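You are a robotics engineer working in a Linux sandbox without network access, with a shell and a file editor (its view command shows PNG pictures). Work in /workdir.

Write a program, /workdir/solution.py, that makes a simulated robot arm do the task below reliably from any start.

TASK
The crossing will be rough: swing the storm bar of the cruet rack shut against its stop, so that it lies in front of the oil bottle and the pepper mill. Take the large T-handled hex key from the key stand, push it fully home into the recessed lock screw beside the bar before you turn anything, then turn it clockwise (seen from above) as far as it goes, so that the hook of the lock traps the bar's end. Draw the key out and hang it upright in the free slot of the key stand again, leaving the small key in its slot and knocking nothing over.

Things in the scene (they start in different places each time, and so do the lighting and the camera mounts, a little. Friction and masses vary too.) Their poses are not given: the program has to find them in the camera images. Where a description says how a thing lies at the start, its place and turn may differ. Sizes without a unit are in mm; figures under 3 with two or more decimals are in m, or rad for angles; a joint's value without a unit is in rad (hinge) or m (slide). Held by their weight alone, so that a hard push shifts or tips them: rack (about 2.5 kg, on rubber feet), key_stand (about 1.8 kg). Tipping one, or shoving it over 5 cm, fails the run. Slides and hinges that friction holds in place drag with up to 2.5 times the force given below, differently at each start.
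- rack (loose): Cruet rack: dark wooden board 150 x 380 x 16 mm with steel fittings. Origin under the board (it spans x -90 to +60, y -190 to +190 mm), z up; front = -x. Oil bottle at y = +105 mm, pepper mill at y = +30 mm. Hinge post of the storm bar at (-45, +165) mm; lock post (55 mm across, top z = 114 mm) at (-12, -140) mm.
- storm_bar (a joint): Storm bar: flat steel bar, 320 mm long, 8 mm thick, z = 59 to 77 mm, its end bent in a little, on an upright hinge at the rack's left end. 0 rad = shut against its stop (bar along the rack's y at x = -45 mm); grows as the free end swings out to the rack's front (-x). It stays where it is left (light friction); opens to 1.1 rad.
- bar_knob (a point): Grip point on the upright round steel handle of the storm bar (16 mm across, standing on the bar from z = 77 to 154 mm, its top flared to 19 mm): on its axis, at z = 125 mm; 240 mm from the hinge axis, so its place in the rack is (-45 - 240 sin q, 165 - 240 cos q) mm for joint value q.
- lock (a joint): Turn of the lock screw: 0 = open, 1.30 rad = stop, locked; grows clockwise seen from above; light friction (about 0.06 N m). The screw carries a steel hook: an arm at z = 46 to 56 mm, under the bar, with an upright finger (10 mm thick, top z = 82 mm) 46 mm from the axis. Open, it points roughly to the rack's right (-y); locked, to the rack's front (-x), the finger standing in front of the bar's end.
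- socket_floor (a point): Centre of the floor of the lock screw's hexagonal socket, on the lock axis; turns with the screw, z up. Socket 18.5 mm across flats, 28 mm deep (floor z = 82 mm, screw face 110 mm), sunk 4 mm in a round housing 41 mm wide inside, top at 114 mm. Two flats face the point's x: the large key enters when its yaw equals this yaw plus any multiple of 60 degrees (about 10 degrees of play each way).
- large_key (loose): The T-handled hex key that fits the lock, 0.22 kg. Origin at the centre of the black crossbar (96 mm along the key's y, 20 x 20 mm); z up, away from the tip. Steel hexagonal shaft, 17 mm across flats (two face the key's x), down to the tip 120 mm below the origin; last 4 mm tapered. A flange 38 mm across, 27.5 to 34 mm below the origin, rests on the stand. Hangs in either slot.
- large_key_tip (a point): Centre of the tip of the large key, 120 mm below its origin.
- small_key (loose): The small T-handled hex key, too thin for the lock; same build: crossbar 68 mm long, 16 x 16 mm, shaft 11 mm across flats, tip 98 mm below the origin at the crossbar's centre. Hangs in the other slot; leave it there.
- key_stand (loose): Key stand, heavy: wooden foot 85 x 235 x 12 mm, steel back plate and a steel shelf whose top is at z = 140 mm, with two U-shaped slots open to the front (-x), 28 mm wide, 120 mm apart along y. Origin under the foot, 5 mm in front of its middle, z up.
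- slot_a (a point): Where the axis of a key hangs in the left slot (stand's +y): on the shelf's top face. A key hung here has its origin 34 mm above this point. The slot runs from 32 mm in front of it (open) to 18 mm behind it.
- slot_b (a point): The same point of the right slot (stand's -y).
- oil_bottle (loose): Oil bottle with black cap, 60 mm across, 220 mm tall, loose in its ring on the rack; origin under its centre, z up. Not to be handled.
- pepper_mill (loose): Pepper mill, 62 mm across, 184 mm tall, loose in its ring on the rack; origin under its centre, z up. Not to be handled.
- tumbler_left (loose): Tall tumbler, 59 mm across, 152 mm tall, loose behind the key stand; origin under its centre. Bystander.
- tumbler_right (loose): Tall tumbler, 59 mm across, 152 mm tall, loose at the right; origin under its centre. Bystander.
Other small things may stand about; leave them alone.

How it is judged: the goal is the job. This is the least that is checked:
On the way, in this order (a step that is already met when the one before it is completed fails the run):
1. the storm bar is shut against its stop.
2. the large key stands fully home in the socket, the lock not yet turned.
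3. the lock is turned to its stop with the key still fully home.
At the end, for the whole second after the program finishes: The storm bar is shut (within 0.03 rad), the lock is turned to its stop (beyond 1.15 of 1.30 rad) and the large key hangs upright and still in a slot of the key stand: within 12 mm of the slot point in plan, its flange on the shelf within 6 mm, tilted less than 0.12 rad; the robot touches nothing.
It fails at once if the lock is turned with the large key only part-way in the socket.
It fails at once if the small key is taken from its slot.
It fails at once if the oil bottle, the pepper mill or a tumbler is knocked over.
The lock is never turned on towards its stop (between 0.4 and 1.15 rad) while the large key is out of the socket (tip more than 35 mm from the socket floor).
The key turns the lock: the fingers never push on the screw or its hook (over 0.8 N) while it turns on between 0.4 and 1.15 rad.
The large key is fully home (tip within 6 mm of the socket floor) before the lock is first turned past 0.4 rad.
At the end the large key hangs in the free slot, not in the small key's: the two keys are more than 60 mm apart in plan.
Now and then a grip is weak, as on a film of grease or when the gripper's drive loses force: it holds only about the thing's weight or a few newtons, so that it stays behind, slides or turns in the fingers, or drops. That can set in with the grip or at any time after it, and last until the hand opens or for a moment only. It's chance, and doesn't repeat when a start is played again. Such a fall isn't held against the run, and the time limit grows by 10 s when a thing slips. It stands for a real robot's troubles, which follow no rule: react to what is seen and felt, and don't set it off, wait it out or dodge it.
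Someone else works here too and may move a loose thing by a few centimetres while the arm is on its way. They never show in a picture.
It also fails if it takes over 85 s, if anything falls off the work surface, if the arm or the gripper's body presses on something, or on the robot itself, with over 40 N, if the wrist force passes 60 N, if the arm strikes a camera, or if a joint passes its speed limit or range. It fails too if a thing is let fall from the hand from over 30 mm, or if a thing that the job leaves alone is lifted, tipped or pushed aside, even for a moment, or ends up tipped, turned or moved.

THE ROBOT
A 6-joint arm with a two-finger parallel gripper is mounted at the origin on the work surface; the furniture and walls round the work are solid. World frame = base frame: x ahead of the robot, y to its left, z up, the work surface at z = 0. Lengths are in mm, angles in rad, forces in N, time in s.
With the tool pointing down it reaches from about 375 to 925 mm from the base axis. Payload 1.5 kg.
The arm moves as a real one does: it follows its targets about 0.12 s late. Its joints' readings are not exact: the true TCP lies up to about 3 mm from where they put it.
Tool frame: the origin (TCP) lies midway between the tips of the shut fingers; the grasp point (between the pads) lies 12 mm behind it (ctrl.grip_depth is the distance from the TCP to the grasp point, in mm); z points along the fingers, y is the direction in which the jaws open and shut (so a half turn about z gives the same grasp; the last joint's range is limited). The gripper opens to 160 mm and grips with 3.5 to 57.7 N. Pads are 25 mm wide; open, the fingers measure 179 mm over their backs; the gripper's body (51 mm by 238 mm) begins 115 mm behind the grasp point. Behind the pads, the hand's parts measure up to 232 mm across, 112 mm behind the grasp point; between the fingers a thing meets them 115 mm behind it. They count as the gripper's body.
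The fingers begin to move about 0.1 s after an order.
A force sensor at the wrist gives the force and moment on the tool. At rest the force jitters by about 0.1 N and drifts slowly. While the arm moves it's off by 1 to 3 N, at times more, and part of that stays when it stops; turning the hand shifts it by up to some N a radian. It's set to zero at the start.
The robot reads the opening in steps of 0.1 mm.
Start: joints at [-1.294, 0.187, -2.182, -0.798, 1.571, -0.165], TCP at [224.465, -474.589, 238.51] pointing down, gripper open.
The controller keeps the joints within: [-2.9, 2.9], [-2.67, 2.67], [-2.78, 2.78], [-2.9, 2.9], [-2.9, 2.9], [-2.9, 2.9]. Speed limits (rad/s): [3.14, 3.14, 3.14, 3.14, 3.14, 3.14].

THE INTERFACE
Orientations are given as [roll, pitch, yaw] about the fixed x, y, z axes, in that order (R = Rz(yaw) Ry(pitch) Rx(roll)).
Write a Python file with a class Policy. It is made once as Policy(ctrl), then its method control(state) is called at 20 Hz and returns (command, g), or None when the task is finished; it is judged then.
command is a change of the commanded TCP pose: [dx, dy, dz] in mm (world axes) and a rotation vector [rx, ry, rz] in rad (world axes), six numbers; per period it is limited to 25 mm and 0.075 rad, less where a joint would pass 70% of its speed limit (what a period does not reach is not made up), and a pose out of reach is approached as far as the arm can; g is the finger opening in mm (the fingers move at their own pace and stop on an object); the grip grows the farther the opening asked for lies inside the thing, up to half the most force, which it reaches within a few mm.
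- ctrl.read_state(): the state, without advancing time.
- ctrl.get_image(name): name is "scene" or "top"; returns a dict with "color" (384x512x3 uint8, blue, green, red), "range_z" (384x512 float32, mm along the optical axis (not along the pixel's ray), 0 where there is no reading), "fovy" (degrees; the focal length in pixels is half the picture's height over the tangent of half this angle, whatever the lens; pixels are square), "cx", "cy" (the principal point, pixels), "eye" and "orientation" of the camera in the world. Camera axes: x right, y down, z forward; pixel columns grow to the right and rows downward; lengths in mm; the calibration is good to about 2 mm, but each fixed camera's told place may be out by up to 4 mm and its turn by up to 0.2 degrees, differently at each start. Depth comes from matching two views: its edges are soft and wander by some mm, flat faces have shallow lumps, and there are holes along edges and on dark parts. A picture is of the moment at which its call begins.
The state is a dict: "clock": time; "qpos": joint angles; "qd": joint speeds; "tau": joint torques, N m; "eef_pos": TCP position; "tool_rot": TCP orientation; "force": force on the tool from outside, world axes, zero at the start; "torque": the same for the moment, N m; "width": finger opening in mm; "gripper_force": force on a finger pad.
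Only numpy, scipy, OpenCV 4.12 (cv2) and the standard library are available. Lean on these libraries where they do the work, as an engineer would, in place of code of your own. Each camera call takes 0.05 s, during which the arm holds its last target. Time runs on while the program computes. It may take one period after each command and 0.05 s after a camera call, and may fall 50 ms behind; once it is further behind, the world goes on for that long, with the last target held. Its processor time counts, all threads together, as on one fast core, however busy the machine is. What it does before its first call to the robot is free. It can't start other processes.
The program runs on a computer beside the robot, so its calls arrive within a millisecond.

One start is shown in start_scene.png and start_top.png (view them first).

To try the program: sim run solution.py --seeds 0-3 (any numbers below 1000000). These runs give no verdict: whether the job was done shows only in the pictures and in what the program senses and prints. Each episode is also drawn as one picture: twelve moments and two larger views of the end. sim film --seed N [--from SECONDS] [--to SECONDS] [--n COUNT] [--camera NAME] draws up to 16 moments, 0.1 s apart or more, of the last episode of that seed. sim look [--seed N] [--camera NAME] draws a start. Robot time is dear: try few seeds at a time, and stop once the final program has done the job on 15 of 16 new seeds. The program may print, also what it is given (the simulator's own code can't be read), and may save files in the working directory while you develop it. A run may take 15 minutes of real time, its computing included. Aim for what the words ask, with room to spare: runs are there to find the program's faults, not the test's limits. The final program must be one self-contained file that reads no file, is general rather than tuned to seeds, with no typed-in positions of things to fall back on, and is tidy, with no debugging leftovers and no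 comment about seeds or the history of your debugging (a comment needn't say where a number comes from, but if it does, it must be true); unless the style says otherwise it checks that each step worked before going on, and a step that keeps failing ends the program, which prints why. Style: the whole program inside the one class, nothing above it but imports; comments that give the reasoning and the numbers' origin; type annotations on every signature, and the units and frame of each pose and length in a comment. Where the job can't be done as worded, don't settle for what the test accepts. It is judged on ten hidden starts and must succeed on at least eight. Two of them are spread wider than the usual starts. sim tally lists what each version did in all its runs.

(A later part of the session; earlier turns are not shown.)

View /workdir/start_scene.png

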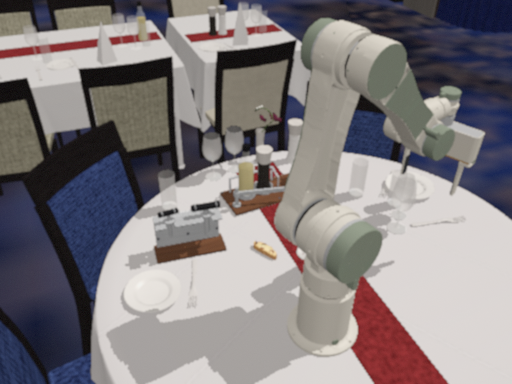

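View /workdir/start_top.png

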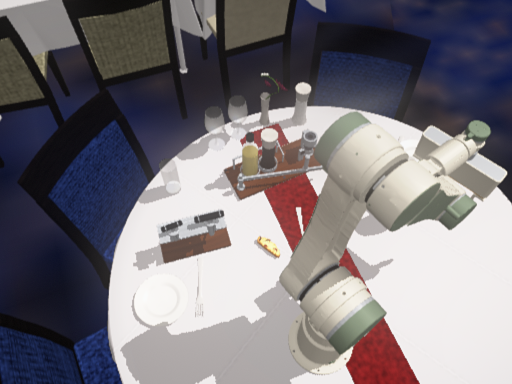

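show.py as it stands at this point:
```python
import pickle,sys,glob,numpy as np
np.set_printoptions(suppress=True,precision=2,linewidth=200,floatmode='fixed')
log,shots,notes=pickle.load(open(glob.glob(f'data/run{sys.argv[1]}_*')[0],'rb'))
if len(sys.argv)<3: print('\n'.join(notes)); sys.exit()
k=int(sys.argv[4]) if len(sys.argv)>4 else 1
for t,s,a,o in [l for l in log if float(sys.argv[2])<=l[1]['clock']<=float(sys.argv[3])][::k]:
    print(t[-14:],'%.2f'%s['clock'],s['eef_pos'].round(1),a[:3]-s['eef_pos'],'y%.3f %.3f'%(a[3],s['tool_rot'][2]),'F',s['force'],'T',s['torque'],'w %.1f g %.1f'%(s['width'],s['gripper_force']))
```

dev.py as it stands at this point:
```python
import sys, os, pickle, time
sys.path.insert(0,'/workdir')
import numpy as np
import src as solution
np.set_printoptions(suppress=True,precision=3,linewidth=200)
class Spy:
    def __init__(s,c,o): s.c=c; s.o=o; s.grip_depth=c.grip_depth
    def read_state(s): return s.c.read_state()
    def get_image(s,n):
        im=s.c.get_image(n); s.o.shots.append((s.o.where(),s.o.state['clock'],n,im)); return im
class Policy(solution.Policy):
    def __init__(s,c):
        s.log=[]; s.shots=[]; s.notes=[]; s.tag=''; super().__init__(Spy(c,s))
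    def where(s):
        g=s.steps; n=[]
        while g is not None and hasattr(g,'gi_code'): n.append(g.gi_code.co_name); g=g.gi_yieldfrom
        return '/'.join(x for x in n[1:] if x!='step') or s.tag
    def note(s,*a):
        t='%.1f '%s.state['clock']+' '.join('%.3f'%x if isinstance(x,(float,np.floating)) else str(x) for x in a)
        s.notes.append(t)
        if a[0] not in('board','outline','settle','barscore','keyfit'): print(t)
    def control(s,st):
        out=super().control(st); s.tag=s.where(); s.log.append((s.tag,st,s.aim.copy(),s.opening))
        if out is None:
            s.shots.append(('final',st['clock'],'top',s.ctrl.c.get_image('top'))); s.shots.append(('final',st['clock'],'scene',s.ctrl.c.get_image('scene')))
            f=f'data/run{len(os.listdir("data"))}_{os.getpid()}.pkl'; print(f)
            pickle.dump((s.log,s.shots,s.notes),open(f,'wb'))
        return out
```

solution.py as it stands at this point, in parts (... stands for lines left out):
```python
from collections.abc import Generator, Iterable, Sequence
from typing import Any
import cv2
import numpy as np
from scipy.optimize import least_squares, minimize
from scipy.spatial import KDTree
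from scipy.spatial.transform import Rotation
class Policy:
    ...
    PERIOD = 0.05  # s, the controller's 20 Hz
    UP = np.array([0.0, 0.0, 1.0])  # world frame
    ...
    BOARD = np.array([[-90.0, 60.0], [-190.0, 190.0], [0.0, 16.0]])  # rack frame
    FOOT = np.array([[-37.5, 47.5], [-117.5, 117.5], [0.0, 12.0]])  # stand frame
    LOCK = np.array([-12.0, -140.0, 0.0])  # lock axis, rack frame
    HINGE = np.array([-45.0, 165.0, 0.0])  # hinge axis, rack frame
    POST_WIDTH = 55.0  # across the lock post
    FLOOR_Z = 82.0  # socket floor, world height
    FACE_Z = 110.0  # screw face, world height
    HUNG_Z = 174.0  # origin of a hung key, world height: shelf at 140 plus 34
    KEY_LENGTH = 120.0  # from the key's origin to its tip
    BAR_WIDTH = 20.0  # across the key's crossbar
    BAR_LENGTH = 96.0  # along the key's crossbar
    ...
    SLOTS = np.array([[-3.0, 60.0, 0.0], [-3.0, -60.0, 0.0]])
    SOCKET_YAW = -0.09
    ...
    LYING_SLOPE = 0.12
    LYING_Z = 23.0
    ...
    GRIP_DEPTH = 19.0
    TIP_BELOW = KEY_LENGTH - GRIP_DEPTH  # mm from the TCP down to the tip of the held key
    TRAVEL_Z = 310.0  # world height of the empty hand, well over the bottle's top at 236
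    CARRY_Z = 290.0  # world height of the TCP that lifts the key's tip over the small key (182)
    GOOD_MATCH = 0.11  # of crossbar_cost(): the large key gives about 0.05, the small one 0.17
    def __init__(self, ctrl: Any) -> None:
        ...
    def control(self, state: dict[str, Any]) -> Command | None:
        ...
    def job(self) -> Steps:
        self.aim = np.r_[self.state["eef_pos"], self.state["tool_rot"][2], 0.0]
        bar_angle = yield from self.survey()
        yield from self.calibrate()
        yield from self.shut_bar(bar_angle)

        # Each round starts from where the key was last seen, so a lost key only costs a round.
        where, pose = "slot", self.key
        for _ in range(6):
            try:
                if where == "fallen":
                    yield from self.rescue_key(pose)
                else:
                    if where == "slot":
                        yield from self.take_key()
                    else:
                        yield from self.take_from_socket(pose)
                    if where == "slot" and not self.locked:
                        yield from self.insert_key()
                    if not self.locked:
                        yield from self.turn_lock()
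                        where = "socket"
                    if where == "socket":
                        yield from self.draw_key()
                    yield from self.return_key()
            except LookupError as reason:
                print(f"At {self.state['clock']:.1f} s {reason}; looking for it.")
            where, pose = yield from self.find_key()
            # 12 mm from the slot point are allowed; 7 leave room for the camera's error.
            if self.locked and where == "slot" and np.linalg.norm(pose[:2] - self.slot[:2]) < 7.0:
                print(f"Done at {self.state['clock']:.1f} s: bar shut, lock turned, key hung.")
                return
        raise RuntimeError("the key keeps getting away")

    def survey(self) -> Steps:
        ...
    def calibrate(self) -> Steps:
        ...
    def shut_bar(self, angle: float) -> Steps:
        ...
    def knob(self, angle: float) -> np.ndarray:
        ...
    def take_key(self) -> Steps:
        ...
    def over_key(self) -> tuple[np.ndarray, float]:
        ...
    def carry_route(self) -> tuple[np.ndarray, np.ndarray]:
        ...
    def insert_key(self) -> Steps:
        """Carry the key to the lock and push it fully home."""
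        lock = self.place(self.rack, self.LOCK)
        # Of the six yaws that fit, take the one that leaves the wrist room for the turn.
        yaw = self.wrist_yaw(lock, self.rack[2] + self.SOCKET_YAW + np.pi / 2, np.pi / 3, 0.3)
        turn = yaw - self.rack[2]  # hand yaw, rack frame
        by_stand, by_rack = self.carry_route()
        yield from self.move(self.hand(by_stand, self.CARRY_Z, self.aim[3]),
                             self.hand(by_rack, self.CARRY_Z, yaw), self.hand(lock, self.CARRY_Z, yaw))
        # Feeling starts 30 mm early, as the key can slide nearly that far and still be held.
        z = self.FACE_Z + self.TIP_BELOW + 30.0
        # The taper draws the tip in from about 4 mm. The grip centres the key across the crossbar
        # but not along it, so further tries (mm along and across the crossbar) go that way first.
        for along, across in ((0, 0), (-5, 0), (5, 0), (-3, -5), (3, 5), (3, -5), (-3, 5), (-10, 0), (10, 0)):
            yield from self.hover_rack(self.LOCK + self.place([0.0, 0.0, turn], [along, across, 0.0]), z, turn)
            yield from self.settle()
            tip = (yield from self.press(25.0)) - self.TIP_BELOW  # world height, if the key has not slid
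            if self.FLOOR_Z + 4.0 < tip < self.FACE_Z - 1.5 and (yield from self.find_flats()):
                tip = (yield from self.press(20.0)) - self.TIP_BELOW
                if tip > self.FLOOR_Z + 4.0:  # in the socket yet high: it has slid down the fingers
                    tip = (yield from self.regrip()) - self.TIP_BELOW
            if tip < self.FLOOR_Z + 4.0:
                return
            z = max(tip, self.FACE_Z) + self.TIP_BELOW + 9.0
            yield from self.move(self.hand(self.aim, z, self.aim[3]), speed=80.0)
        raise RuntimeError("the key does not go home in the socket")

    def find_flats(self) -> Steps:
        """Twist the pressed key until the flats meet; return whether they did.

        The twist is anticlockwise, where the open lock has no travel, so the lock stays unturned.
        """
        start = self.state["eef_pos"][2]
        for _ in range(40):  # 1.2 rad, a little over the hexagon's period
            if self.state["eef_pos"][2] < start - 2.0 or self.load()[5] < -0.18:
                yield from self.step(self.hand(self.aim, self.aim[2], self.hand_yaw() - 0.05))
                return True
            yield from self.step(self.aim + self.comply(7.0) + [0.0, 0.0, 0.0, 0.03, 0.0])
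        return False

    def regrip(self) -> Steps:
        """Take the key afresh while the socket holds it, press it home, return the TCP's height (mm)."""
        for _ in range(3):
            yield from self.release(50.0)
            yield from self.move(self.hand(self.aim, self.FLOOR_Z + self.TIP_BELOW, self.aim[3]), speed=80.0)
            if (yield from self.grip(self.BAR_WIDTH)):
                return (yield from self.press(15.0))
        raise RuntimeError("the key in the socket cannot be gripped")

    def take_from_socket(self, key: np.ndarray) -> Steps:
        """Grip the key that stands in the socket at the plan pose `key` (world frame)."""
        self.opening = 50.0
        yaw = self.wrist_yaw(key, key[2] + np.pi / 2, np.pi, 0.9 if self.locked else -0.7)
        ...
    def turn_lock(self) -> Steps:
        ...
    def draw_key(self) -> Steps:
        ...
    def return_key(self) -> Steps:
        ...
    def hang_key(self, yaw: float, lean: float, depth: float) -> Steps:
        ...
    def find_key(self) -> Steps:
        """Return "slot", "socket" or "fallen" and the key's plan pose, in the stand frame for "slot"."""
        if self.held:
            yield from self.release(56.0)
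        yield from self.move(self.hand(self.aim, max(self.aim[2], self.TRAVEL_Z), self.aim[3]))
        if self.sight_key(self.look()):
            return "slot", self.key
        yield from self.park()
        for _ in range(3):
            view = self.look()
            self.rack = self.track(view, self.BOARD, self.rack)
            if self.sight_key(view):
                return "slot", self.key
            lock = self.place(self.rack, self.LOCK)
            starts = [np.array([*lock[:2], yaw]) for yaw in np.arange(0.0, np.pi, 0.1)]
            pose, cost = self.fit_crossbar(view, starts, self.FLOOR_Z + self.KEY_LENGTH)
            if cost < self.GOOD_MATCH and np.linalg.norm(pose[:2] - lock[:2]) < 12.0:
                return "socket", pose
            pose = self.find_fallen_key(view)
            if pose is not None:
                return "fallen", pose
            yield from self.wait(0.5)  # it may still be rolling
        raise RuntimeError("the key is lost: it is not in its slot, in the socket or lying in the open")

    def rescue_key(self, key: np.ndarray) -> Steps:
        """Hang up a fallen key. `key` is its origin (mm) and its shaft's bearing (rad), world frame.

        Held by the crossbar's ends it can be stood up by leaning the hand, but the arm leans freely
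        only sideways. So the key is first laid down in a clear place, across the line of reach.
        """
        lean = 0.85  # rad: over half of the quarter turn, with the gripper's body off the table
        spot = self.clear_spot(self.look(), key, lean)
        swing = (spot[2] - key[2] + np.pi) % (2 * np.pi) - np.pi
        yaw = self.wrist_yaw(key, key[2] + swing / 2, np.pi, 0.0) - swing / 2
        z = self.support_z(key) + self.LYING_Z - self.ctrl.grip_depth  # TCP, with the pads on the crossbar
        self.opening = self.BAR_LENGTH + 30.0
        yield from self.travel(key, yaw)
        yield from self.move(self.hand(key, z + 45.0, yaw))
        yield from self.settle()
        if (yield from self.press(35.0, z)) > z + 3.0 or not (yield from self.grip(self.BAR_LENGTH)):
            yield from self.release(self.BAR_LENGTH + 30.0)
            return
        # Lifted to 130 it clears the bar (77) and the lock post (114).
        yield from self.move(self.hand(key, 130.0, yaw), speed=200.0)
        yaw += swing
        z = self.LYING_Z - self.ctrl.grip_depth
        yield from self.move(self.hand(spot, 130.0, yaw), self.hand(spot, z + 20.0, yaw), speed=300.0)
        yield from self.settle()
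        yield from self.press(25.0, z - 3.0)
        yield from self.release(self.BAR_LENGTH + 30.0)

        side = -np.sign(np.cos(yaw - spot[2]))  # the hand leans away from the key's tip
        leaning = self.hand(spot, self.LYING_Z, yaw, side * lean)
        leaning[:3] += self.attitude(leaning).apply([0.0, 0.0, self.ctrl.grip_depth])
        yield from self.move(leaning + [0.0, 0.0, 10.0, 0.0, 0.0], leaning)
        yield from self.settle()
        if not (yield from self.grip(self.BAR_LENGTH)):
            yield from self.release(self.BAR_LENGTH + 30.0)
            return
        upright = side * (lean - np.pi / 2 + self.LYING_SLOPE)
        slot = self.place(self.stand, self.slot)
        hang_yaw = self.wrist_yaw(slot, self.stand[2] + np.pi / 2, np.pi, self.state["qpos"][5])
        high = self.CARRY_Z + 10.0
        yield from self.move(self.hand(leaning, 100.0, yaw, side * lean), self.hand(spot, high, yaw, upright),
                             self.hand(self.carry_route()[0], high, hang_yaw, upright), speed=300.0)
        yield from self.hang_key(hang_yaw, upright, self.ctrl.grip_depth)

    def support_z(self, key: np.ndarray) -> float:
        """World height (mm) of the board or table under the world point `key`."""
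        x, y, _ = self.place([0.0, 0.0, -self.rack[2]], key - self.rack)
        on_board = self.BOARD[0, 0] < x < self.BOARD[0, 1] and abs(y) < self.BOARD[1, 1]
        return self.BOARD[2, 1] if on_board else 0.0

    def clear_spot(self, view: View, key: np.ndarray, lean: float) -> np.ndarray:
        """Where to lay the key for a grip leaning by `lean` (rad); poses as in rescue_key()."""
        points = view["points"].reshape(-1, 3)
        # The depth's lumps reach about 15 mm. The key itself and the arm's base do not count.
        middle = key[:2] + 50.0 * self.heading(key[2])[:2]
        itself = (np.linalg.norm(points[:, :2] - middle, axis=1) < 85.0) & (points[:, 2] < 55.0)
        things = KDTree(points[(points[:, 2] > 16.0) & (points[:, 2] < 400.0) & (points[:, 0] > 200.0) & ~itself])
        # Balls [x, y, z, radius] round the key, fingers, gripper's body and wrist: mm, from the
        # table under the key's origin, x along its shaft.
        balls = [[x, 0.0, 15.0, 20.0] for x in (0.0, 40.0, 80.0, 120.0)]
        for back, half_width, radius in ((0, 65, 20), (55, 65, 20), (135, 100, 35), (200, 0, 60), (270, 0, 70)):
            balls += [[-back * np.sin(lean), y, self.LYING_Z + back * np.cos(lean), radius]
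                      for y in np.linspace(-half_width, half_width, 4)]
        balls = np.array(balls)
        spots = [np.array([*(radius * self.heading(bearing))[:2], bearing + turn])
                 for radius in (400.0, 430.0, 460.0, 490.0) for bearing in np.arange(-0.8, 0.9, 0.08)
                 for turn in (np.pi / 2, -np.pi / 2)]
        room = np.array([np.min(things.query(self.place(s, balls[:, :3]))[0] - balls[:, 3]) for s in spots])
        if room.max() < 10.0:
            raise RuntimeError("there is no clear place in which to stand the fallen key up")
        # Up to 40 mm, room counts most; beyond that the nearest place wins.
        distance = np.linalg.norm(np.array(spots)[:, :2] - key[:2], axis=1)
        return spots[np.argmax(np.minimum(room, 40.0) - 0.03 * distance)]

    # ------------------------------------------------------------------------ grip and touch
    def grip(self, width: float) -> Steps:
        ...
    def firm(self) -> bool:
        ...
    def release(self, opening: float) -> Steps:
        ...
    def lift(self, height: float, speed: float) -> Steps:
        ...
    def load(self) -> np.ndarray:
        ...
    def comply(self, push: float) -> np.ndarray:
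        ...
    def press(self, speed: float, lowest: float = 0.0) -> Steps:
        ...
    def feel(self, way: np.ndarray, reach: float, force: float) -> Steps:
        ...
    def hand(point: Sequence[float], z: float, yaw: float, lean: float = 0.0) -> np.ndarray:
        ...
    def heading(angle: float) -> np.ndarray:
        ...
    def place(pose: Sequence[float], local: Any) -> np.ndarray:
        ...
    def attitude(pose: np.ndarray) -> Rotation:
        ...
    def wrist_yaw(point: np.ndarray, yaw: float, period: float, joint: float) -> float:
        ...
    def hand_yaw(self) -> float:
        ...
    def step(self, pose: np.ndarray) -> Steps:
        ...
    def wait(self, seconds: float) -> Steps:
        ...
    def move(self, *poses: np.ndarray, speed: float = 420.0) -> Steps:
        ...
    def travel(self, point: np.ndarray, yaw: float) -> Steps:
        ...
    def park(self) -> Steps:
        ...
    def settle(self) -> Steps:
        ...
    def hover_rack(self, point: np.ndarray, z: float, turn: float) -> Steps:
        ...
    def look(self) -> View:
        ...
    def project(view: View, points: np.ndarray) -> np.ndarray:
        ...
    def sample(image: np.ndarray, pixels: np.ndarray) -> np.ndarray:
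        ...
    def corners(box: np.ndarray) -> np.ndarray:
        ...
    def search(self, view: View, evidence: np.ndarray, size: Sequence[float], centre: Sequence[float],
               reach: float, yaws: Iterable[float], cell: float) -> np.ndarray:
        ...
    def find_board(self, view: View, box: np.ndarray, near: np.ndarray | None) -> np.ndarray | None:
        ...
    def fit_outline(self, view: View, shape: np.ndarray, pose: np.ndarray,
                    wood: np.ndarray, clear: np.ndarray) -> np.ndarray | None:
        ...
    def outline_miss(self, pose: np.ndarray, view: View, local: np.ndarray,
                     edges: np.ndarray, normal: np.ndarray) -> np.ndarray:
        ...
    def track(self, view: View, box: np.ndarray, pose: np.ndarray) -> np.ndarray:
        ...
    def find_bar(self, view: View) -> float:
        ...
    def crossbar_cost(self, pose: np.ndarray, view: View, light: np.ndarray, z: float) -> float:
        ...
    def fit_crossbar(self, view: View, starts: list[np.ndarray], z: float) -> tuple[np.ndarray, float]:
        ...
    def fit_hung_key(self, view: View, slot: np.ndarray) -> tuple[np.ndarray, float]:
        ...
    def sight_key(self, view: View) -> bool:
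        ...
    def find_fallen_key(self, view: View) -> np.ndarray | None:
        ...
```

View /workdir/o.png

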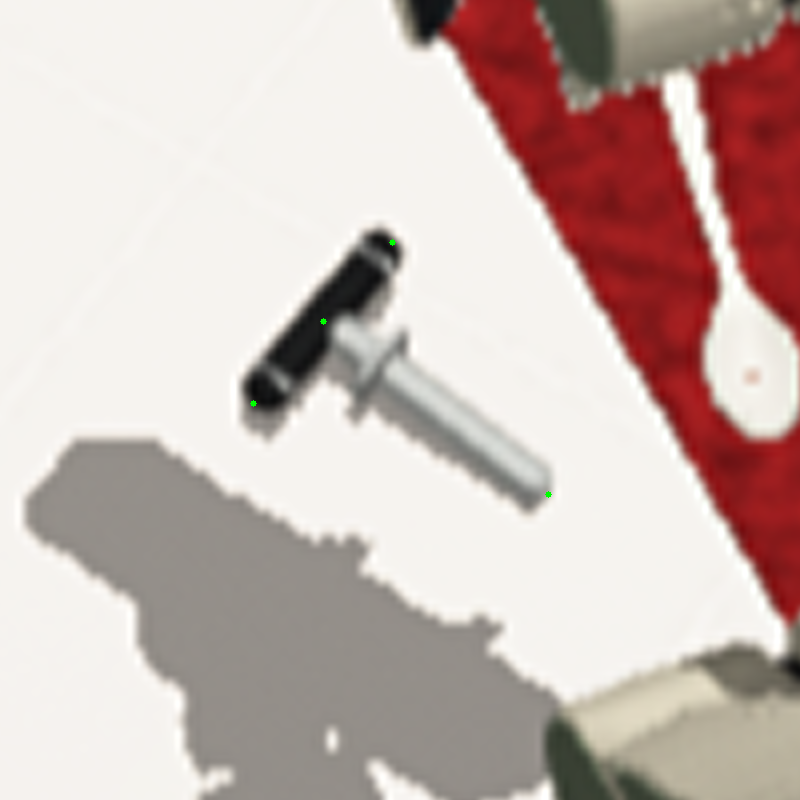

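```bash
cd /workdir; sed -i "s/'barscore','keyfit'/'barscore','keyfit','key'/" dev.py; cat > drop.py <<'E'
import sys
sys.path.insert(0,'/workdir')
import dev
class Policy(dev.Policy):
    TAG='insert_key/move'; AFTER=18; n=0
    def control(s,st):
        out=super().control(st)
        if out is not None and (s.tag==s.TAG or s.n>=s.AFTER):
            s.n+=1
            if s.AFTER<=s.n<s.AFTER+5: return out[0],30.0
        return out
E
sim run dev.py --seeds 4-7; sim run drop.py --seeds 8
```

```text
seed 4: ran (41.45 s, 0.25 s of it while the program computed)
  peaks (forces smoothed over 0.04 s; joint_speed as a share of its limit): {'wrist_N': 14.47, 'joint_speed': 0.54}
  printed:
    1.2 survey [ 604.761 -138.153   -0.172] [493.643 314.832  -0.082] [0.156 0.04 ]
    10.8 shift [8.612 2.708 0.   ]
    14.8 bar 0.431 True 0.666
    19.6 grip 19.775 28.832
    27.1 pressed 0 0 80.876
    27.1 home 80.876 [0.23  0.105]
    29.6 turned 1.463 0.073 -0.044
    38.8 hung 0.000 -1.017
    Done at 40.0 s: bar shut, lock turned, key hung.
    data/run12_2147.pkl
seed 5: ran (42.31 s, 0.26 s of it while the program computed)
  peaks (forces smoothed over 0.04 s; joint_speed as a share of its limit): {'wrist_N': 14.57, 'joint_speed': 0.51}
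  printed:
    1.2 survey [694.097 -84.637  -0.09 ] [547.257 283.9     0.204] [0.046 0.151]
    10.9 shift [3.551 2.424 0.   ]
    15.1 bar 0.537 True 0.479
    20.1 grip 19.775 28.839
    27.8 pressed 0 0 80.729
    27.8 home 80.729 [ 0.603 -0.52 ]
    30.3 turned 1.489 0.117 -0.069
    39.7 hung 0.000 -1.188
    Done at 40.8 s: bar shut, lock turned, key hung.
    data/run13_2148.pkl
seed 6: ran (33.29 s, 0.24 s of it while the program computed)
  peaks (forces smoothed over 0.04 s; joint_speed as a share of its limit): {'wrist_N': 14.59, 'joint_speed': 0.46}
  printed:
    1.2 survey [704.942 -66.305  -0.048] [549.749 315.772   0.174] [0.038 0.179]
    10.4 shift [-5.393  2.314  0.   ]
    14.4 bar 0.444 True -0.466
    19.4 grip 19.888 28.732
    25.9 pressed 0 0 108.155
    29.3 grip 28.363 23.080
    30.6 grip 23.165 24.794
    31.9 grip 23.165 24.497
    Stopped at 31.9 s: the key in the socket cannot be gripped.
    data/run11_2149.pkl
seed 7: ran (41.13 s, 0.23 s of it while the program computed)
  peaks (forces smoothed over 0.04 s; joint_speed as a share of its limit): {'wrist_N': 15.15, 'joint_speed': 0.45}
  printed:
    1.2 survey [ 644.303 -147.932   -0.11 ] [528.438 220.628   0.032] [0.062 0.155]
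    10.0 shift [-5.007  0.235  0.   ]
    14.0 bar 0.426 True -0.413
    18.9 grip 19.888 28.780
    26.6 pressed 0 0 80.838
    26.6 home 80.838 [ 0.155 -0.736]
    29.2 turned 1.489 0.116 -0.069
    38.5 hung 0.000 -1.033
    Done at 39.6 s: bar shut, lock turned, key hung.
    data/run14_2152.pkl
seed 4 drawn, picture: /workdir/pics/film_15_4.png
seed 5 drawn, picture: /workdir/pics/film_15_5.png
seed 6 drawn, picture: /workdir/pics/film_15_6.png
seed 7 drawn, picture: /workdir/pics/film_15_7.png
4 run
seed 8: stopped at 82.78 s: the program stopped with an error, or used up its computing time (82.78 s, 1.13 s of it while the program computed)
  peaks (forces smoothed over 0.04 s; joint_speed as a share of its limit): {'wrist_N': 27.2, 'joint_speed': 0.62}
  printed:
    Traceback (most recent call last):
      File "/workdir/drop.py", line 7, in control
        out=super().control(st)
      File "/workdir/dev.py", line 27, in control
        pickle.dump((s.log,s.shots,s.notes),open(f,'wb'))
        ~~~~~~~~~~~^^^^^^^^^^^^^^^^^^^^^^^^^^^^^^^^^^^^^^
    OSError: [Errno 27] File too large
    1.2 survey [589.139 -75.128   0.111] [481.074 344.673  -0.047] [0.153 0.04 ]
    10.6 shift [1.202 4.439 0.   ]
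    14.2 bar 0.318 True 0.447
    19.0 grip 19.775 28.832
    At 19.4 s the grip is weak in the lift; setting the key down.
    23.6 grip 19.888 28.842
    At 26.6 s the key left the fingers; looking for it.
    29.3 socketfit [ 593.953 -211.155    0.   ] 0.461
    29.3 fallen [ 440.608 -134.165    1.771] 0.102 14.462 14.462 1.300
    29.3 room 54.291
    29.3 rescue [ 440.608 -134.165    1.719] [338.902 212.474  -1.011] 11.500
    40.7 socketfit [ 593.953 -211.155    0.   ] 0.461
    40.7 fallen [ 440.551 -134.237    1.772] 0.103 15.265 15.265 0.363
    40.7 room 55.529
    40.7 rescue [ 440.551 -134.237    1.714] [354.798 184.712   2.051] 11.500
    50.0 socketfit [ 593.953 -211.155    0.   ] 0.461
    50.0 fallen [ 446.301 -132.913    1.8  ] 0.099 14.835 14.835 1.488
    50.0 room 55.381
    50.0 rescue [ 446.301 -132.913    1.777] [338.902 212.474  -1.011] 11.500
    61.5 socketfit [ 593.953 -211.155    0.   ] 0.461
    61.5 fallen [ 446.301 -132.913    1.8  ] 0.099 15.406 15.406 1.106
    61.5 room 57.012
    61.5 rescue [ 446.301 -132.913    1.79 ] [354.798 184.712   2.051] 11.500
    70.8 socketfit [ 593.953 -211.155    0.   ] 0.461
    70.8 fallen [ 446.301 -132.913    1.8  ] 0.099 13.975 13.975 1.830
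    70.8 room 53.338
    70.8 rescue [ 446.301 -132.913    1.801] [338.902 212.474  -1.011] 11.500
    82.4 socketfit [ 593.953 -211.155    0.   ] 0.461
    82.4 fallen [ 446.384 -132.901    1.796] 0.099 14.280 14.280 1.469
    Stopped at 82.4 s: the key keeps getting away.
    data/run15_2211.pkl
seed 8 drawn, picture: /workdir/pics/film_16_8.png
1 run
```

```bash
cd /workdir; rm data/run15_*; python3 show.py 11 25.2 30 2; sim film --seed 8 --from 30 --to 37 --n 12 --camera scene
```

View /workdir/pics/film_15_6.png

View /workdir/pics/film_16_8.png

```text
sert_key/press 25.24 [ 680.50 -203.70  220.20] [ 0.38  0.44 -2.98] y-0.661 -0.662 F [-0.67  0.36 -2.00] T [ 0.03  0.06 -0.03] w 19.9 g 28.7
sert_key/press 25.34 [ 680.50 -203.70  217.70] [ 0.38  0.44 -2.98] y-0.661 -0.662 F [-0.29  0.09 -1.97] T [0.02 0.01 0.01] w 19.9 g 28.7
sert_key/press 25.44 [ 680.50 -203.70  215.20] [ 0.38  0.43 -2.98] y-0.661 -0.662 F [-0.43  0.52 -2.18] T [ 0.04  0.01 -0.00] w 19.9 g 28.7
sert_key/press 25.54 [ 680.50 -203.70  212.70] [ 0.38  0.44 -2.98] y-0.661 -0.662 F [-0.07  0.18 -2.33] T [ 0.03  0.00 -0.02] w 19.9 g 28.7
sert_key/press 25.64 [ 680.50 -203.70  210.20] [ 0.38  0.44 -2.98] y-0.661 -0.662 F [-0.54  0.34 -2.53] T [ 0.02  0.02 -0.01] w 19.9 g 28.7
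sert_key/press 25.74 [ 681.50 -204.20  209.20] [-0.77  0.98 -2.17] y-0.661 -0.662 F [-2.26  0.96  4.16] T [0.19 0.51 0.00] w 19.9 g 28.7
sert_key/press 25.84 [ 682.30 -204.50  209.20] [-1.97  1.51 -1.82] y-0.661 -0.662 F [-2.80  1.16  8.15] T [ 0.35  0.87 -0.01] w 19.9 g 28.7
key/find_flats 25.94 [ 682.30 -204.50  209.20] [-2.43  1.65 -1.40] y-0.631 -0.662 F [-3.14  1.04  8.88] T [0.34 0.88 0.02] w 19.9 g 28.7
key/find_flats 26.04 [ 682.00 -204.40  209.20] [-2.52  1.71 -1.00] y-0.571 -0.651 F [-2.56  0.99  8.32] T [ 0.26  0.69 -0.01] w 19.9 g 28.7
key/find_flats 26.14 [ 681.40 -204.30  209.30] [-2.16  1.59 -0.91] y-0.511 -0.605 F [-1.63 -0.11  6.03] T [ 0.02  0.36 -0.03] w 19.9 g 28.7
key/find_flats 26.24 [ 681.00 -204.30  209.40] [-1.77  1.61 -0.97] y-0.451 -0.548 F [-0.55 -0.65  5.00] T [-0.17  0.08 -0.01] w 19.9 g 28.7
key/find_flats 26.34 [ 680.80 -204.50  209.40] [-1.61  1.76 -1.05] y-0.391 -0.489 F [-0.56 -0.39  4.02] T [-0.27  0.00 -0.03] w 19.9 g 28.7
key/find_flats 26.44 [ 680.80 -204.70  209.40] [-1.57  1.87 -1.12] y-0.331 -0.429 F [-0.60 -0.57  3.93] T [-0.33 -0.03 -0.02] w 19.9 g 28.7
key/find_flats 26.54 [ 680.70 -204.80  209.40] [-1.54  1.88 -1.14] y-0.271 -0.370 F [-0.73 -0.92  4.48] T [-0.36 -0.04 -0.04] w 19.9 g 28.7
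key/find_flats 26.64 [ 680.70 -204.90  209.30] [-1.50  1.93 -1.18] y-0.211 -0.310 F [-0.15 -0.65  3.80] T [-0.38 -0.08 -0.03] w 19.9 g 28.7
key/find_flats 26.74 [ 680.60 -204.90  209.30] [-1.45  1.94 -1.21] y-0.151 -0.250 F [-0.27 -1.02  3.97] T [-0.42 -0.07 -0.03] w 19.9 g 28.7
key/find_flats 26.84 [ 680.60 -205.00  209.30] [-1.48  1.85 -1.20] y-0.091 -0.190 F [-1.20 -1.07  4.23] T [-0.40 -0.09 -0.03] w 19.9 g 28.7
key/find_flats 26.94 [ 680.50 -205.00  209.20] [-1.41  1.70 -1.27] y-0.031 -0.130 F [-0.47 -1.29  3.02] T [-0.39 -0.11 -0.03] w 19.9 g 28.7
key/find_flats 27.04 [ 680.40 -205.00  209.10] [-1.33  1.58 -1.30] y0.029 -0.069 F [-0.66 -1.00  3.31] T [-0.36 -0.11 -0.05] w 19.9 g 28.7
key/find_flats 27.14 [ 679.50 -204.10  207.60] [-0.37  0.65 -0.32] y0.089 -0.009 F [-0.25  0.79 -1.82] T [ 0.05  0.00 -0.02] w 19.9 g 28.7
sert_key/press 27.24 [ 678.40 -204.00  206.10] [0.68 0.55 0.27] y-0.029 0.048 F [-1.35 -0.40 -1.76] T [-0.11  0.08 -0.01] w 19.9 g 28.7
sert_key/press 27.34 [ 678.50 -203.90  205.90] [ 0.54  0.40 -1.54] y-0.029 0.029 F [-1.40 -0.55 -0.86] T [-0.12  0.19 -0.02] w 19.9 g 28.7
sert_key/press 27.44 [ 679.20 -204.40  205.50] [-0.49  0.83 -2.30] y-0.029 0.016 F [-2.30 -0.10  2.70] T [ 0.05  0.48 -0.01] w 19.9 g 28.7
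sert_key/press 27.54 [ 680.10 -204.70  205.20] [-1.85  1.18 -1.74] y-0.029 0.014 F [-3.60  0.75  8.15] T [ 0.26  0.90 -0.01] w 19.9 g 28.8
sert_key/press 27.64 [ 680.10 -204.70  205.10] [-2.46  1.36 -1.20] y-0.029 0.013 F [-3.61  0.95  9.30] T [ 0.31  0.94 -0.01] w 19.9 g 28.8
regrip/release 27.74 [ 679.70 -204.70  205.00] [-2.41  1.40  0.00] y-0.029 0.013 F [-3.48  0.74  9.02] T [ 0.29  0.76 -0.02] w 19.9 g 28.8
p/release/wait 27.84 [ 679.00 -204.50  205.10] [-1.73  1.21 -0.13] y-0.029 0.013 F [-2.70  0.41  6.20] T [ 0.12  0.44 -0.02] w 19.9 g 28.7
p/release/wait 27.94 [ 677.30 -203.60  203.30] [-0.02  0.30  1.66] y-0.029 0.013 F [-0.90  0.20 -0.35] T [ 0.04  0.04 -0.02] w 32.4 g 0.0
p/release/wait 28.04 [ 676.80 -203.60  203.10] [0.48 0.33 1.91] y-0.029 0.013 F [-0.86  0.03 -0.16] T [ 0.01  0.04 -0.04] w 47.1 g 0.1
ey/regrip/move 28.14 [ 676.80 -203.70  203.20] [0.54 0.35 0.42] y-0.029 0.013 F [-1.27 -0.52  0.16] T [-0.07  0.08 -0.03] w 49.6 g 0.1
ey/regrip/move 28.24 [ 676.80 -203.70  203.50] [ 0.46  0.39 -6.47] y-0.029 0.013 F [-1.03 -0.18  0.24] T [-0.04  0.06 -0.02] w 49.9 g 0.1
ey/regrip/move 28.34 [ 678.10 -204.20  202.50] [ -0.78   0.87 -13.49] y-0.029 0.013 F [ 0.02 -0.23  1.81] T [-0.08  0.04 -0.01] w 49.9 g 0.2
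ey/regrip/move 28.44 [ 677.60 -204.10  194.40] [ -0.31   0.77 -10.71] y-0.029 0.013 F [-0.58 -0.05  1.09] T [-0.06  0.04 -0.03] w 50.1 g 0.1
grip/grip/wait 28.54 [ 676.70 -203.90  185.40] [ 0.60  0.60 -2.40] y-0.029 0.013 F [-0.86 -1.10  1.43] T [-0.13 -0.04  0.00] w 50.1 g 0.7
grip/grip/wait 28.64 [ 677.10 -204.70  182.70] [0.21 1.42 0.33] y-0.029 0.012 F [-1.28 -1.07  4.18] T [-0.21  0.23 -0.02] w 50.1 g 2.0
grip/grip/wait 28.74 [ 677.30 -204.40  182.70] [-0.05  1.10  0.28] y-0.029 0.013 F [-1.67 -0.72  4.17] T [-0.23  0.27 -0.03] w 50.1 g 2.4
grip/grip/wait 28.84 [ 677.30 -204.50  182.60] [0.03 1.21 0.35] y-0.029 0.013 F [-1.62 -1.10  4.86] T [-0.33  0.30 -0.04] w 50.1 g 2.7
grip/grip/wait 28.94 [ 677.90 -204.60  183.20] [-0.56  1.28 -0.20] y-0.029 0.013 F [-0.96 -1.35  5.12] T [-0.35 -0.02 -0.02] w 37.5 g 2.4
grip/grip/wait 29.04 [ 677.10 -206.20  183.10] [ 0.19  2.87 -0.07] y-0.029 0.013 F [-1.88 -3.36  5.25] T [-1.00  0.27  0.11] w 28.4 g 23.1
grip/grip/wait 29.14 [ 677.20 -206.00  183.10] [ 0.14  2.64 -0.10] y-0.029 0.014 F [-1.30 -3.45  4.78] T [-1.19  0.32  0.11] w 28.4 g 23.0
grip/grip/wait 29.24 [ 677.20 -206.10  183.10] [ 0.14  2.79 -0.08] y-0.029 0.013 F [-1.41 -3.73  5.00] T [-1.14  0.31  0.11] w 28.4 g 23.1
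p/release/wait 29.34 [ 677.20 -206.10  183.10] [0.12 2.75 0.00] y-0.029 0.013 F [-1.50 -3.41  5.07] T [-1.14  0.32  0.09] w 28.4 g 23.1
p/release/wait 29.44 [ 678.30 -203.80  183.30] [-1.03  0.48 -0.23] y-0.029 0.013 F [0.81 0.77 5.38] T [ 0.08 -0.18 -0.00] w 32.8 g 3.2
p/release/wait 29.54 [ 677.50 -202.40  181.90] [-0.21 -0.89  1.20] y-0.029 0.014 F [-0.32  0.26  0.74] T [ 0.01 -0.00 -0.01] w 46.8 g 0.0
p/release/wait 29.64 [ 675.90 -202.50  180.50] [ 1.36 -0.82  2.61] y-0.029 0.013 F [-0.77  0.21 -0.69] T [ 0.02  0.06 -0.04] w 49.6 g 0.0
ey/regrip/move 29.74 [ 676.20 -202.50  180.90] [ 1.06 -0.77  2.12] y-0.029 0.013 F [-0.87 -0.45  0.36] T [-0.02  0.04 -0.01] w 49.9 g 0.0
grip/grip/wait 29.84 [ 676.00 -202.20  180.50] [ 1.25 -1.11  2.47] y-0.029 0.013 F [-0.94  0.30 -0.11] T [ 0.02  0.04 -0.02] w 49.9 g 0.0
grip/grip/wait 29.94 [ 676.10 -202.70  180.90] [ 1.15 -0.60  2.15] y-0.029 0.013 F [-1.28 -0.15  0.41] T [-0.05  0.06 -0.03] w 49.9 g 0.0
picture: /workdir/pics/part_1_8.png
```

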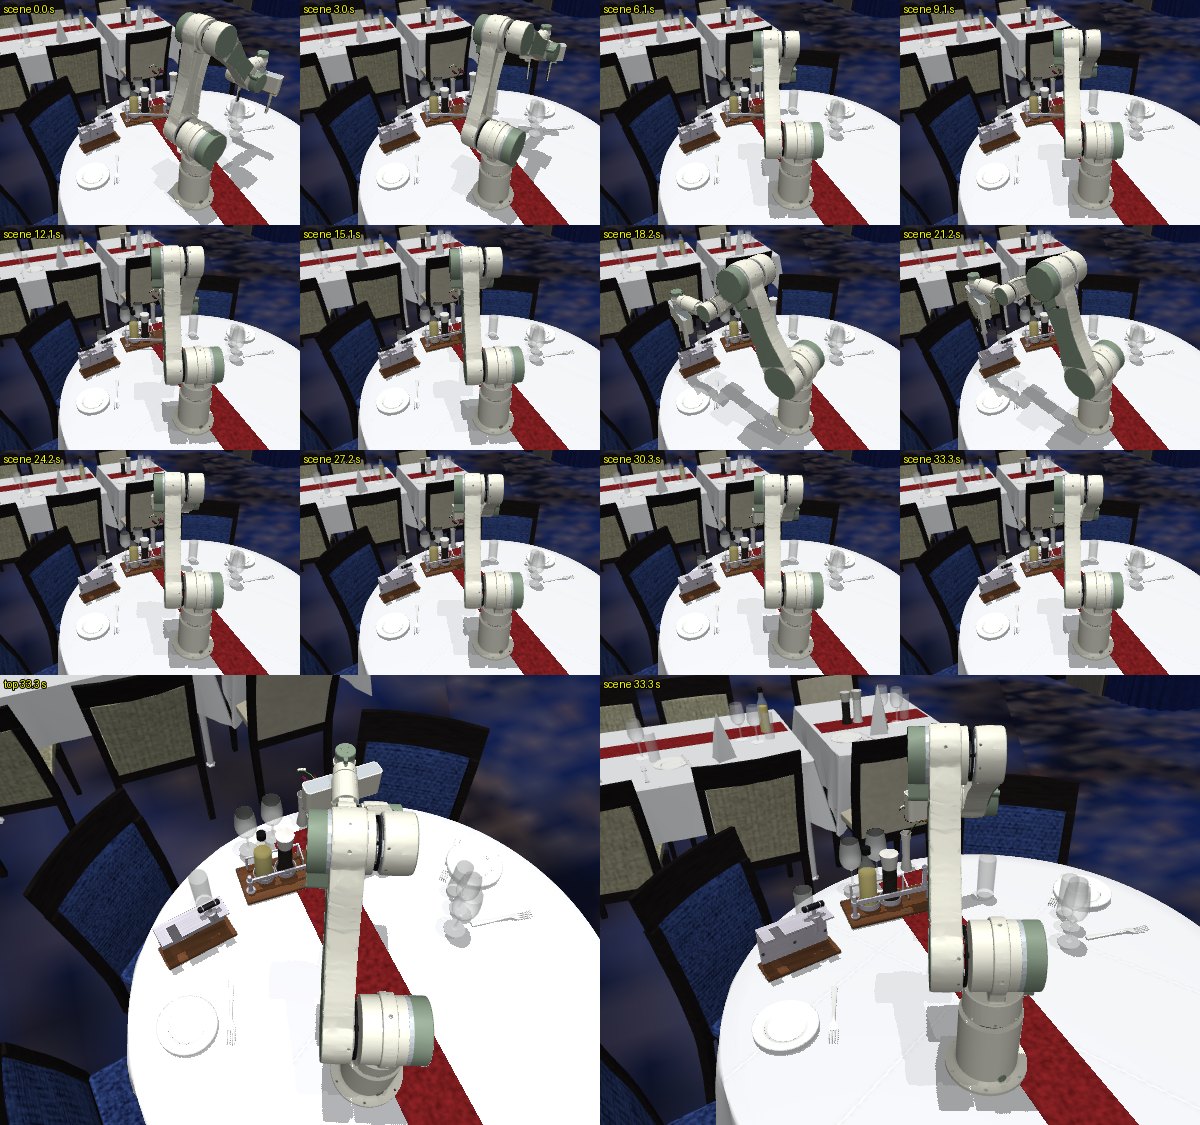

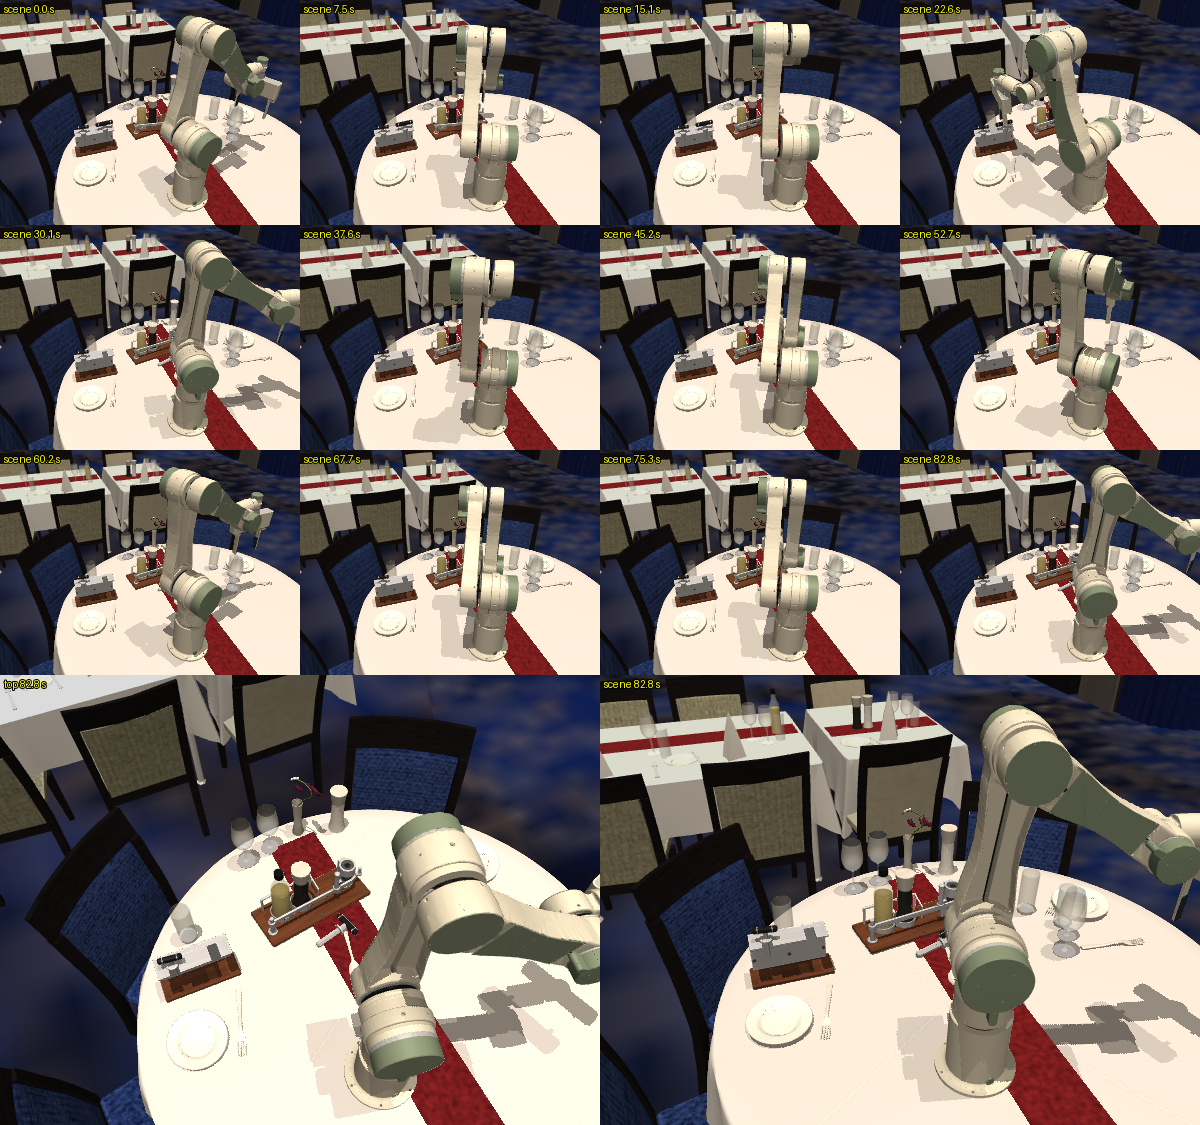

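```bash
cd /workdir; cat > ed.py <<'E'
import re
s=open('src.py').read()
def sub(name,new):
    global s
    m=re.search(r'    def %s\(.*?(?=\n    def |\n    @static|\n    # ----|\Z)'%name,s,re.S); s=s[:m.start()]+new.strip('\n')+'\n'+s[m.end():]
def rep(a,b):
    global s
    assert s.count(a)==1,(s.count(a),a); s=s.replace(a,b)
def save(): open('src.py','w').write(s)
E
python3 - <<'E'
from ed import *
rep('''        for along, across in ((0, 0), (-5, 0), (5, 0), (-3, -5), (3, 5), (3, -5), (-3, 5), (-10, 0), (10, 0)):
''','''        # The middle comes up twice, as only the other tries show how high the screw's face is.
        tries = ((0, 0), (-5, 0), (5, 0), (0, 0), (-3, -5), (3, 5), (3, -5), (-3, 5), (-10, 0), (10, 0))
        face = self.FACE_Z - 1.0  # world height, raised to the highest touch so far
        for along, across in tries:
''')
rep('''            if self.FLOOR_Z + 4.0 < tip < self.FACE_Z - 1.5 and (yield from self.find_flats()):
''','''            face = max(face, tip)
            # Stopping 4 mm under the face means that the taper is in but the flats do not meet.
            if self.FLOOR_Z + 4.0 < tip < face - 2.5 and (yield from self.find_flats()):
''')
rep("z = max(tip, self.FACE_Z) + self.TIP_BELOW + 9.0","z = face + self.TIP_BELOW + 10.0")
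sub('find_flats','''
    def find_flats(self) -> Steps:
        """Twist the pressed key until the flats meet; return whether they did.

        The twist is anticlockwise, where the open lock has no travel, so the lock stays unturned.
        """
        start_z, start_yaw = self.state["eef_pos"][2], self.aim[3]
        while self.aim[3] < start_yaw + 1.25:  # a little over the hexagon's period
            load = self.load()
            # The flats have met if the key sinks by more than its taper, or if they stop the twist.
            if self.state["eef_pos"][2] < start_z - 7.0 or load[5] < -0.18:
                yield from self.step(self.hand(self.aim, self.aim[2], self.hand_yaw() - 0.06))
                return True
            change = self.comply(7.0)
            if load[2] < 3.0:
                change[2] = -0.75
            else:
                change[3] = 0.03
            yield from self.step(self.aim + change)
        return False
''')
sub('rescue_key','''
    def rescue_key(self, key: np.ndarray) -> Steps:
        """Hang up a fallen key. `key` is its origin (mm) and its shaft's bearing (rad), world frame.

        Held by the crossbar's ends it can be stood up by leaning the hand, but the arm leans freely
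        only sideways. So the key is first laid down in a clear place, across the line of reach.
        """
        things = self.obstacles(self.look(), key)
        spot = self.clear_spot(things, key)
        if not (yield from self.relay_key(things, key, spot)):
            return
        yaw = self.wrist_yaw(spot, spot[2], np.pi, self.state["qpos"][5])
        leaning = self.leaning_grip(spot, yaw)
        self.opening = self.BAR_LENGTH + 30.0
        yield from self.move(self.hand(self.aim, 70.0, self.aim[3]), self.hand(spot, 70.0, yaw),
                             self.hand(leaning, 45.0, *leaning[3:]), speed=200.0)
        yield from self.settle()
        yield from self.press(40.0, leaning[2])
        if not (yield from self.grip(self.BAR_LENGTH)):
            return
        upright = leaning[4] - np.sign(leaning[4]) * (np.pi / 2 - self.LYING_SLOPE)  # lean that stands the key up
        slot = self.place(self.stand, self.slot)
        hang_yaw = self.wrist_yaw(slot, self.stand[2] + np.pi / 2, np.pi, self.wrist_joint(spot, yaw))
        high = self.CARRY_Z + 10.0
        yield from self.move(self.hand(leaning, 100.0, *leaning[3:]), self.hand(spot, high, yaw, upright),
                             self.hand(self.carry_route()[0], high, hang_yaw, upright), speed=300.0)
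        yield from self.hang_key(hang_yaw, upright, self.ctrl.grip_depth)

    def relay_key(self, things: KDTree, key: np.ndarray, spot: np.ndarray) -> Steps:
        """Move the lying key to `spot` (poses as in rescue_key); return whether that worked."""
        # The gripper's body is long, so there is a choice: by the crossbar's ends, or across one
        # arm of it beside the flange. Each is [mm along the crossbar, rad from the shaft, mm held].
        grips = [(0.0, 0.0, self.BAR_LENGTH), (36.0, np.pi / 2, self.BAR_WIDTH), (-36.0, np.pi / 2, self.BAR_WIDTH)]
        low = self.LYING_Z - self.ctrl.grip_depth  # mm from the ground to the TCP
        poses = [self.hand(self.place(key, [0.0, along, 0.0]), self.support_z(key) + low, key[2] + turn)
                 for along, turn, _ in grips]
        room = [min(self.room(things, pose, grip[2] + 26.0), 20.0) for pose, grip in zip(poses, grips)]
        self.note("rescue", key, spot, np.array(room))
        if max(room) < 0.0:
            raise RuntimeError("the fallen key lies where the hand has no room")
        pick, (along, _, width) = poses[np.argmax(room)], grips[np.argmax(room)]
        # Halfway through the swing the last joint is as near the middle of its range as can be.
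        swing = (spot[2] - key[2] + np.pi) % (2 * np.pi) - np.pi
        yaw = self.wrist_yaw((key + spot) / 2, pick[3] + swing / 2, np.pi, 0.0) - swing / 2
        self.opening = width + 26.0
        yield from self.travel(pick, yaw)
        yield from self.move(self.hand(pick, pick[2] + 45.0, yaw))
        yield from self.settle()
        if (yield from self.press(40.0, pick[2])) > pick[2] + 3.0 or not (yield from self.grip(width)):
            return False
        # At 180 the key and the fingers pass over the bar's handle (154).
        point = self.place(spot, [0.0, along, 0.0])
        yield from self.move(self.hand(pick, 180.0, yaw), self.hand(point, 180.0, yaw + swing),
                             self.hand(point, low + 25.0, yaw + swing), speed=300.0)
        yield from self.settle()
        yield from self.press(30.0, low - 3.0)
        yield from self.release(width + 26.0)
        return True

    def leaning_grip(self, key: np.ndarray, yaw: float) -> np.ndarray:
        """Hand pose on the crossbar's ends, at the hand `yaw`, for a key lying on the table.

        The hand leans 0.85 rad away from the tip: over half of the quarter turn that is needed,
        with the gripper's body well off the table. `key` is a pose as in rescue_key().
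        """
        pose = self.hand(key, self.LYING_Z, yaw, -0.85 * np.sign(np.cos(yaw - key[2])))
        pose[:3] += self.attitude(pose).apply([0.0, 0.0, self.ctrl.grip_depth])
        return pose
''')
sub('clear_spot','''
    def obstacles(self, view: View, key: np.ndarray) -> KDTree:
        """World points (mm) of all that stands on the table ahead of the arm, but for the lying `key`."""
        points = view["points"].reshape(-1, 3)
        middle = self.place(key, [50.0, 0.0, 0.0])
        itself = (np.linalg.norm((points - middle)[:, :2], axis=1) < 85.0) & (points[:, 2] < 60.0)
        # The depth's lumps reach about 15 mm, and it rounds off the top of the bar's thin handle.
        standing = (points[:, 2] > 16.0) & (points[:, 2] < 400.0) & (points[:, 0] > 200.0) & ~itself
        handle = self.place(self.rack, self.knob(0.0) + [[-9.0, 0.0, 154.0], [0.0, 9.0, 154.0], [0.0, -9.0, 154.0]])
        return KDTree(np.vstack([points[standing], handle]))

    def room(self, things: KDTree, pose: np.ndarray, opening: float) -> float:
        """Least gap (mm) between `things` and the hand at a hand `pose`, open by `opening` mm."""
        # Balls [y, z, radius] in the tool frame (mm) round the fingers, the gripper's body and the wrist.
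        balls = np.array([[side * (opening / 2 + 5.0), -z, 13.0] for side in (-1, 1) for z in range(13, 130, 20)]
                         + [[y, -z, 28.0] for y in np.linspace(-100.0, 100.0, 9) for z in (147.0, 180.0)]
                         + [[0.0, -z, 65.0] for z in (230.0, 280.0)])
        centres = pose[:3] + self.attitude(pose).apply(np.c_[np.zeros(len(balls)), balls[:, :2]])
        return float(np.min(things.query(centres)[0] - balls[:, 2]))

    def clear_spot(self, things: KDTree, key: np.ndarray) -> np.ndarray:
        """Where to lay the `key` for the leaning grip; both are poses as in rescue_key()."""
        spots = np.array([[*(radius * self.heading(bearing))[:2], bearing + turn]
                          for radius in (410.0, 440.0, 470.0, 500.0) for bearing in np.arange(-0.8, 0.9, 0.08)
                          for turn in (np.pi / 2, -np.pi / 2)])
        shaft = [[x, 0.0, 15.0] for x in (0.0, 40.0, 80.0, 120.0)]  # mm, from the table under the origin
        room = np.array([min(things.query(self.place(spot, shaft))[0].min() - 20.0,
                             self.room(things, self.leaning_grip(spot, spot[2]), 126.0),
                             self.room(things, self.hand(spot, 10.0, spot[2]), 126.0),
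                             self.room(things, self.hand(spot, 10.0, spot[2] + np.pi / 2), 126.0)) for spot in spots])
        self.note("room", room.max())
        if room.max() < 5.0:
            raise RuntimeError("there is no clear place in which to stand the fallen key up")
        # Room counts up to 35 mm; beyond that the shortest carry and the least swing win.
        effort = np.linalg.norm((spots - key)[:, :2], axis=1) - 100.0 * np.cos(spots[:, 2] - key[2])
        return spots[np.argmax(np.minimum(room, 35.0) - 0.03 * effort)]
''')
sub('wrist_yaw','''
    def wrist_joint(point: np.ndarray, yaw: float) -> float:
        """The last joint (rad) with the hand upright over the world `point` (mm) at the world `yaw`.

        The yaw is the first joint less the last, and the hand hangs 86 mm to the left of the arm's
        plane (both fitted to the robot's readings).
        """
        return np.arctan2(point[1], point[0]) - np.arcsin(86.0 / np.hypot(point[0], point[1])) - yaw

    def wrist_yaw(self, point: np.ndarray, yaw: float, period: float, joint: float) -> float:
        """Of `yaw` plus any `period`s, the hand yaw over `point` with the last joint nearest `joint`."""
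        return yaw + period * np.round((self.wrist_joint(point, yaw) - joint) / period)
''')
rep('''        if self.held:
            yield from self.release(56.0)
''','''        if self.state["width"] > self.opening + 5.0 or self.held:  # the fingers are closed, or on something
            yield from self.release(max(self.state["width"] + 26.0, 56.0))
''')
save()
E
python3 - <<'E'
s=open('dev.py').read()
s=s.replace("s.o.shots.append((s.o.where(),s.o.state['clock'],n,im)); return im","s.k=getattr(s,'k',0)+1\n        if s.k%2: s.o.shots.append((s.o.where(),s.o.state['clock'],n,im))\n        return im")
s=s.replace("pickle.dump((s.log,s.shots,s.notes)","pickle.dump((s.log,s.shots[:1]+s.shots[1:][-22:],s.notes)")
open('dev.py','w').write(s)
E
sim run dev.py --seeds 6;  sim run drop.py --seeds 8
```

```text
seed 6: ran (45.17 s, 0.22 s of it while the program computed)
  peaks (forces smoothed over 0.04 s; joint_speed as a share of its limit): {'wrist_N': 14.63, 'joint_speed': 0.46}
  printed:
    1.2 survey [704.942 -66.305  -0.048] [549.749 315.772   0.174] [0.038 0.179]
    10.4 shift [-5.393  2.314  0.   ]
    14.4 bar 0.444 True -0.469
    19.4 grip 19.888 9.746
    23.4 grip 19.888 28.764
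    30.8 pressed 0 0 84.529
    30.8 home 84.529 [0.476 0.061]
    33.4 turned 1.489 0.160 -0.069
    42.5 hung 0.000 2.642
    Done at 43.7 s: bar shut, lock turned, key hung.
    data/run15_2295.pkl
seed 6 drawn, picture: /workdir/pics/film_17_6.png
1 run
seed 8: ran (66.66 s, 0.56 s of it while the program computed)
  peaks (forces smoothed over 0.04 s; joint_speed as a share of its limit): {'wrist_N': 14.72, 'joint_speed': 0.65}
  printed:
    1.2 survey [589.139 -75.128   0.111] [481.074 344.673  -0.047] [0.153 0.04 ]
    10.6 shift [1.205 4.444 0.   ]
    14.2 bar 0.318 True 0.443
    19.0 grip 19.775 28.832
    At 22.0 s the key left the fingers; looking for it.
    24.7 socketfit [ 593.956 -211.15     0.   ] 0.461
    24.7 fallen [ 422.827 -130.678    1.459] 0.096 29.563 13.466 29.563
    24.7 room 32.550
    24.7 rescue [ 422.827 -130.678    4.32 ] [328.859 244.85   -0.931] [  6.894   5.149 -14.647]
    30.7 grip 96.841 28.851
    39.1 grip 95.033 28.849
    48.3 hung 0.000 -32.865
    53.3 socketfit [ 593.956 -211.15     0.   ] 0.461
    53.3 fallen [437.654 280.695   1.992] 0.115 16.774 16.774 2.502
    53.3 room 32.578
    53.3 rescue [437.654 280.695   2.051] [328.859 244.85   -0.931] [ -7.065  14.449 -11.153]
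    60.4 grip 20.792 27.934
    Stopped at 65.3 s: the arm cannot reach where it has to go.
    data/run16_2317.pkl
seed 8 drawn, picture: /workdir/pics/film_18_8.png
1 run
```

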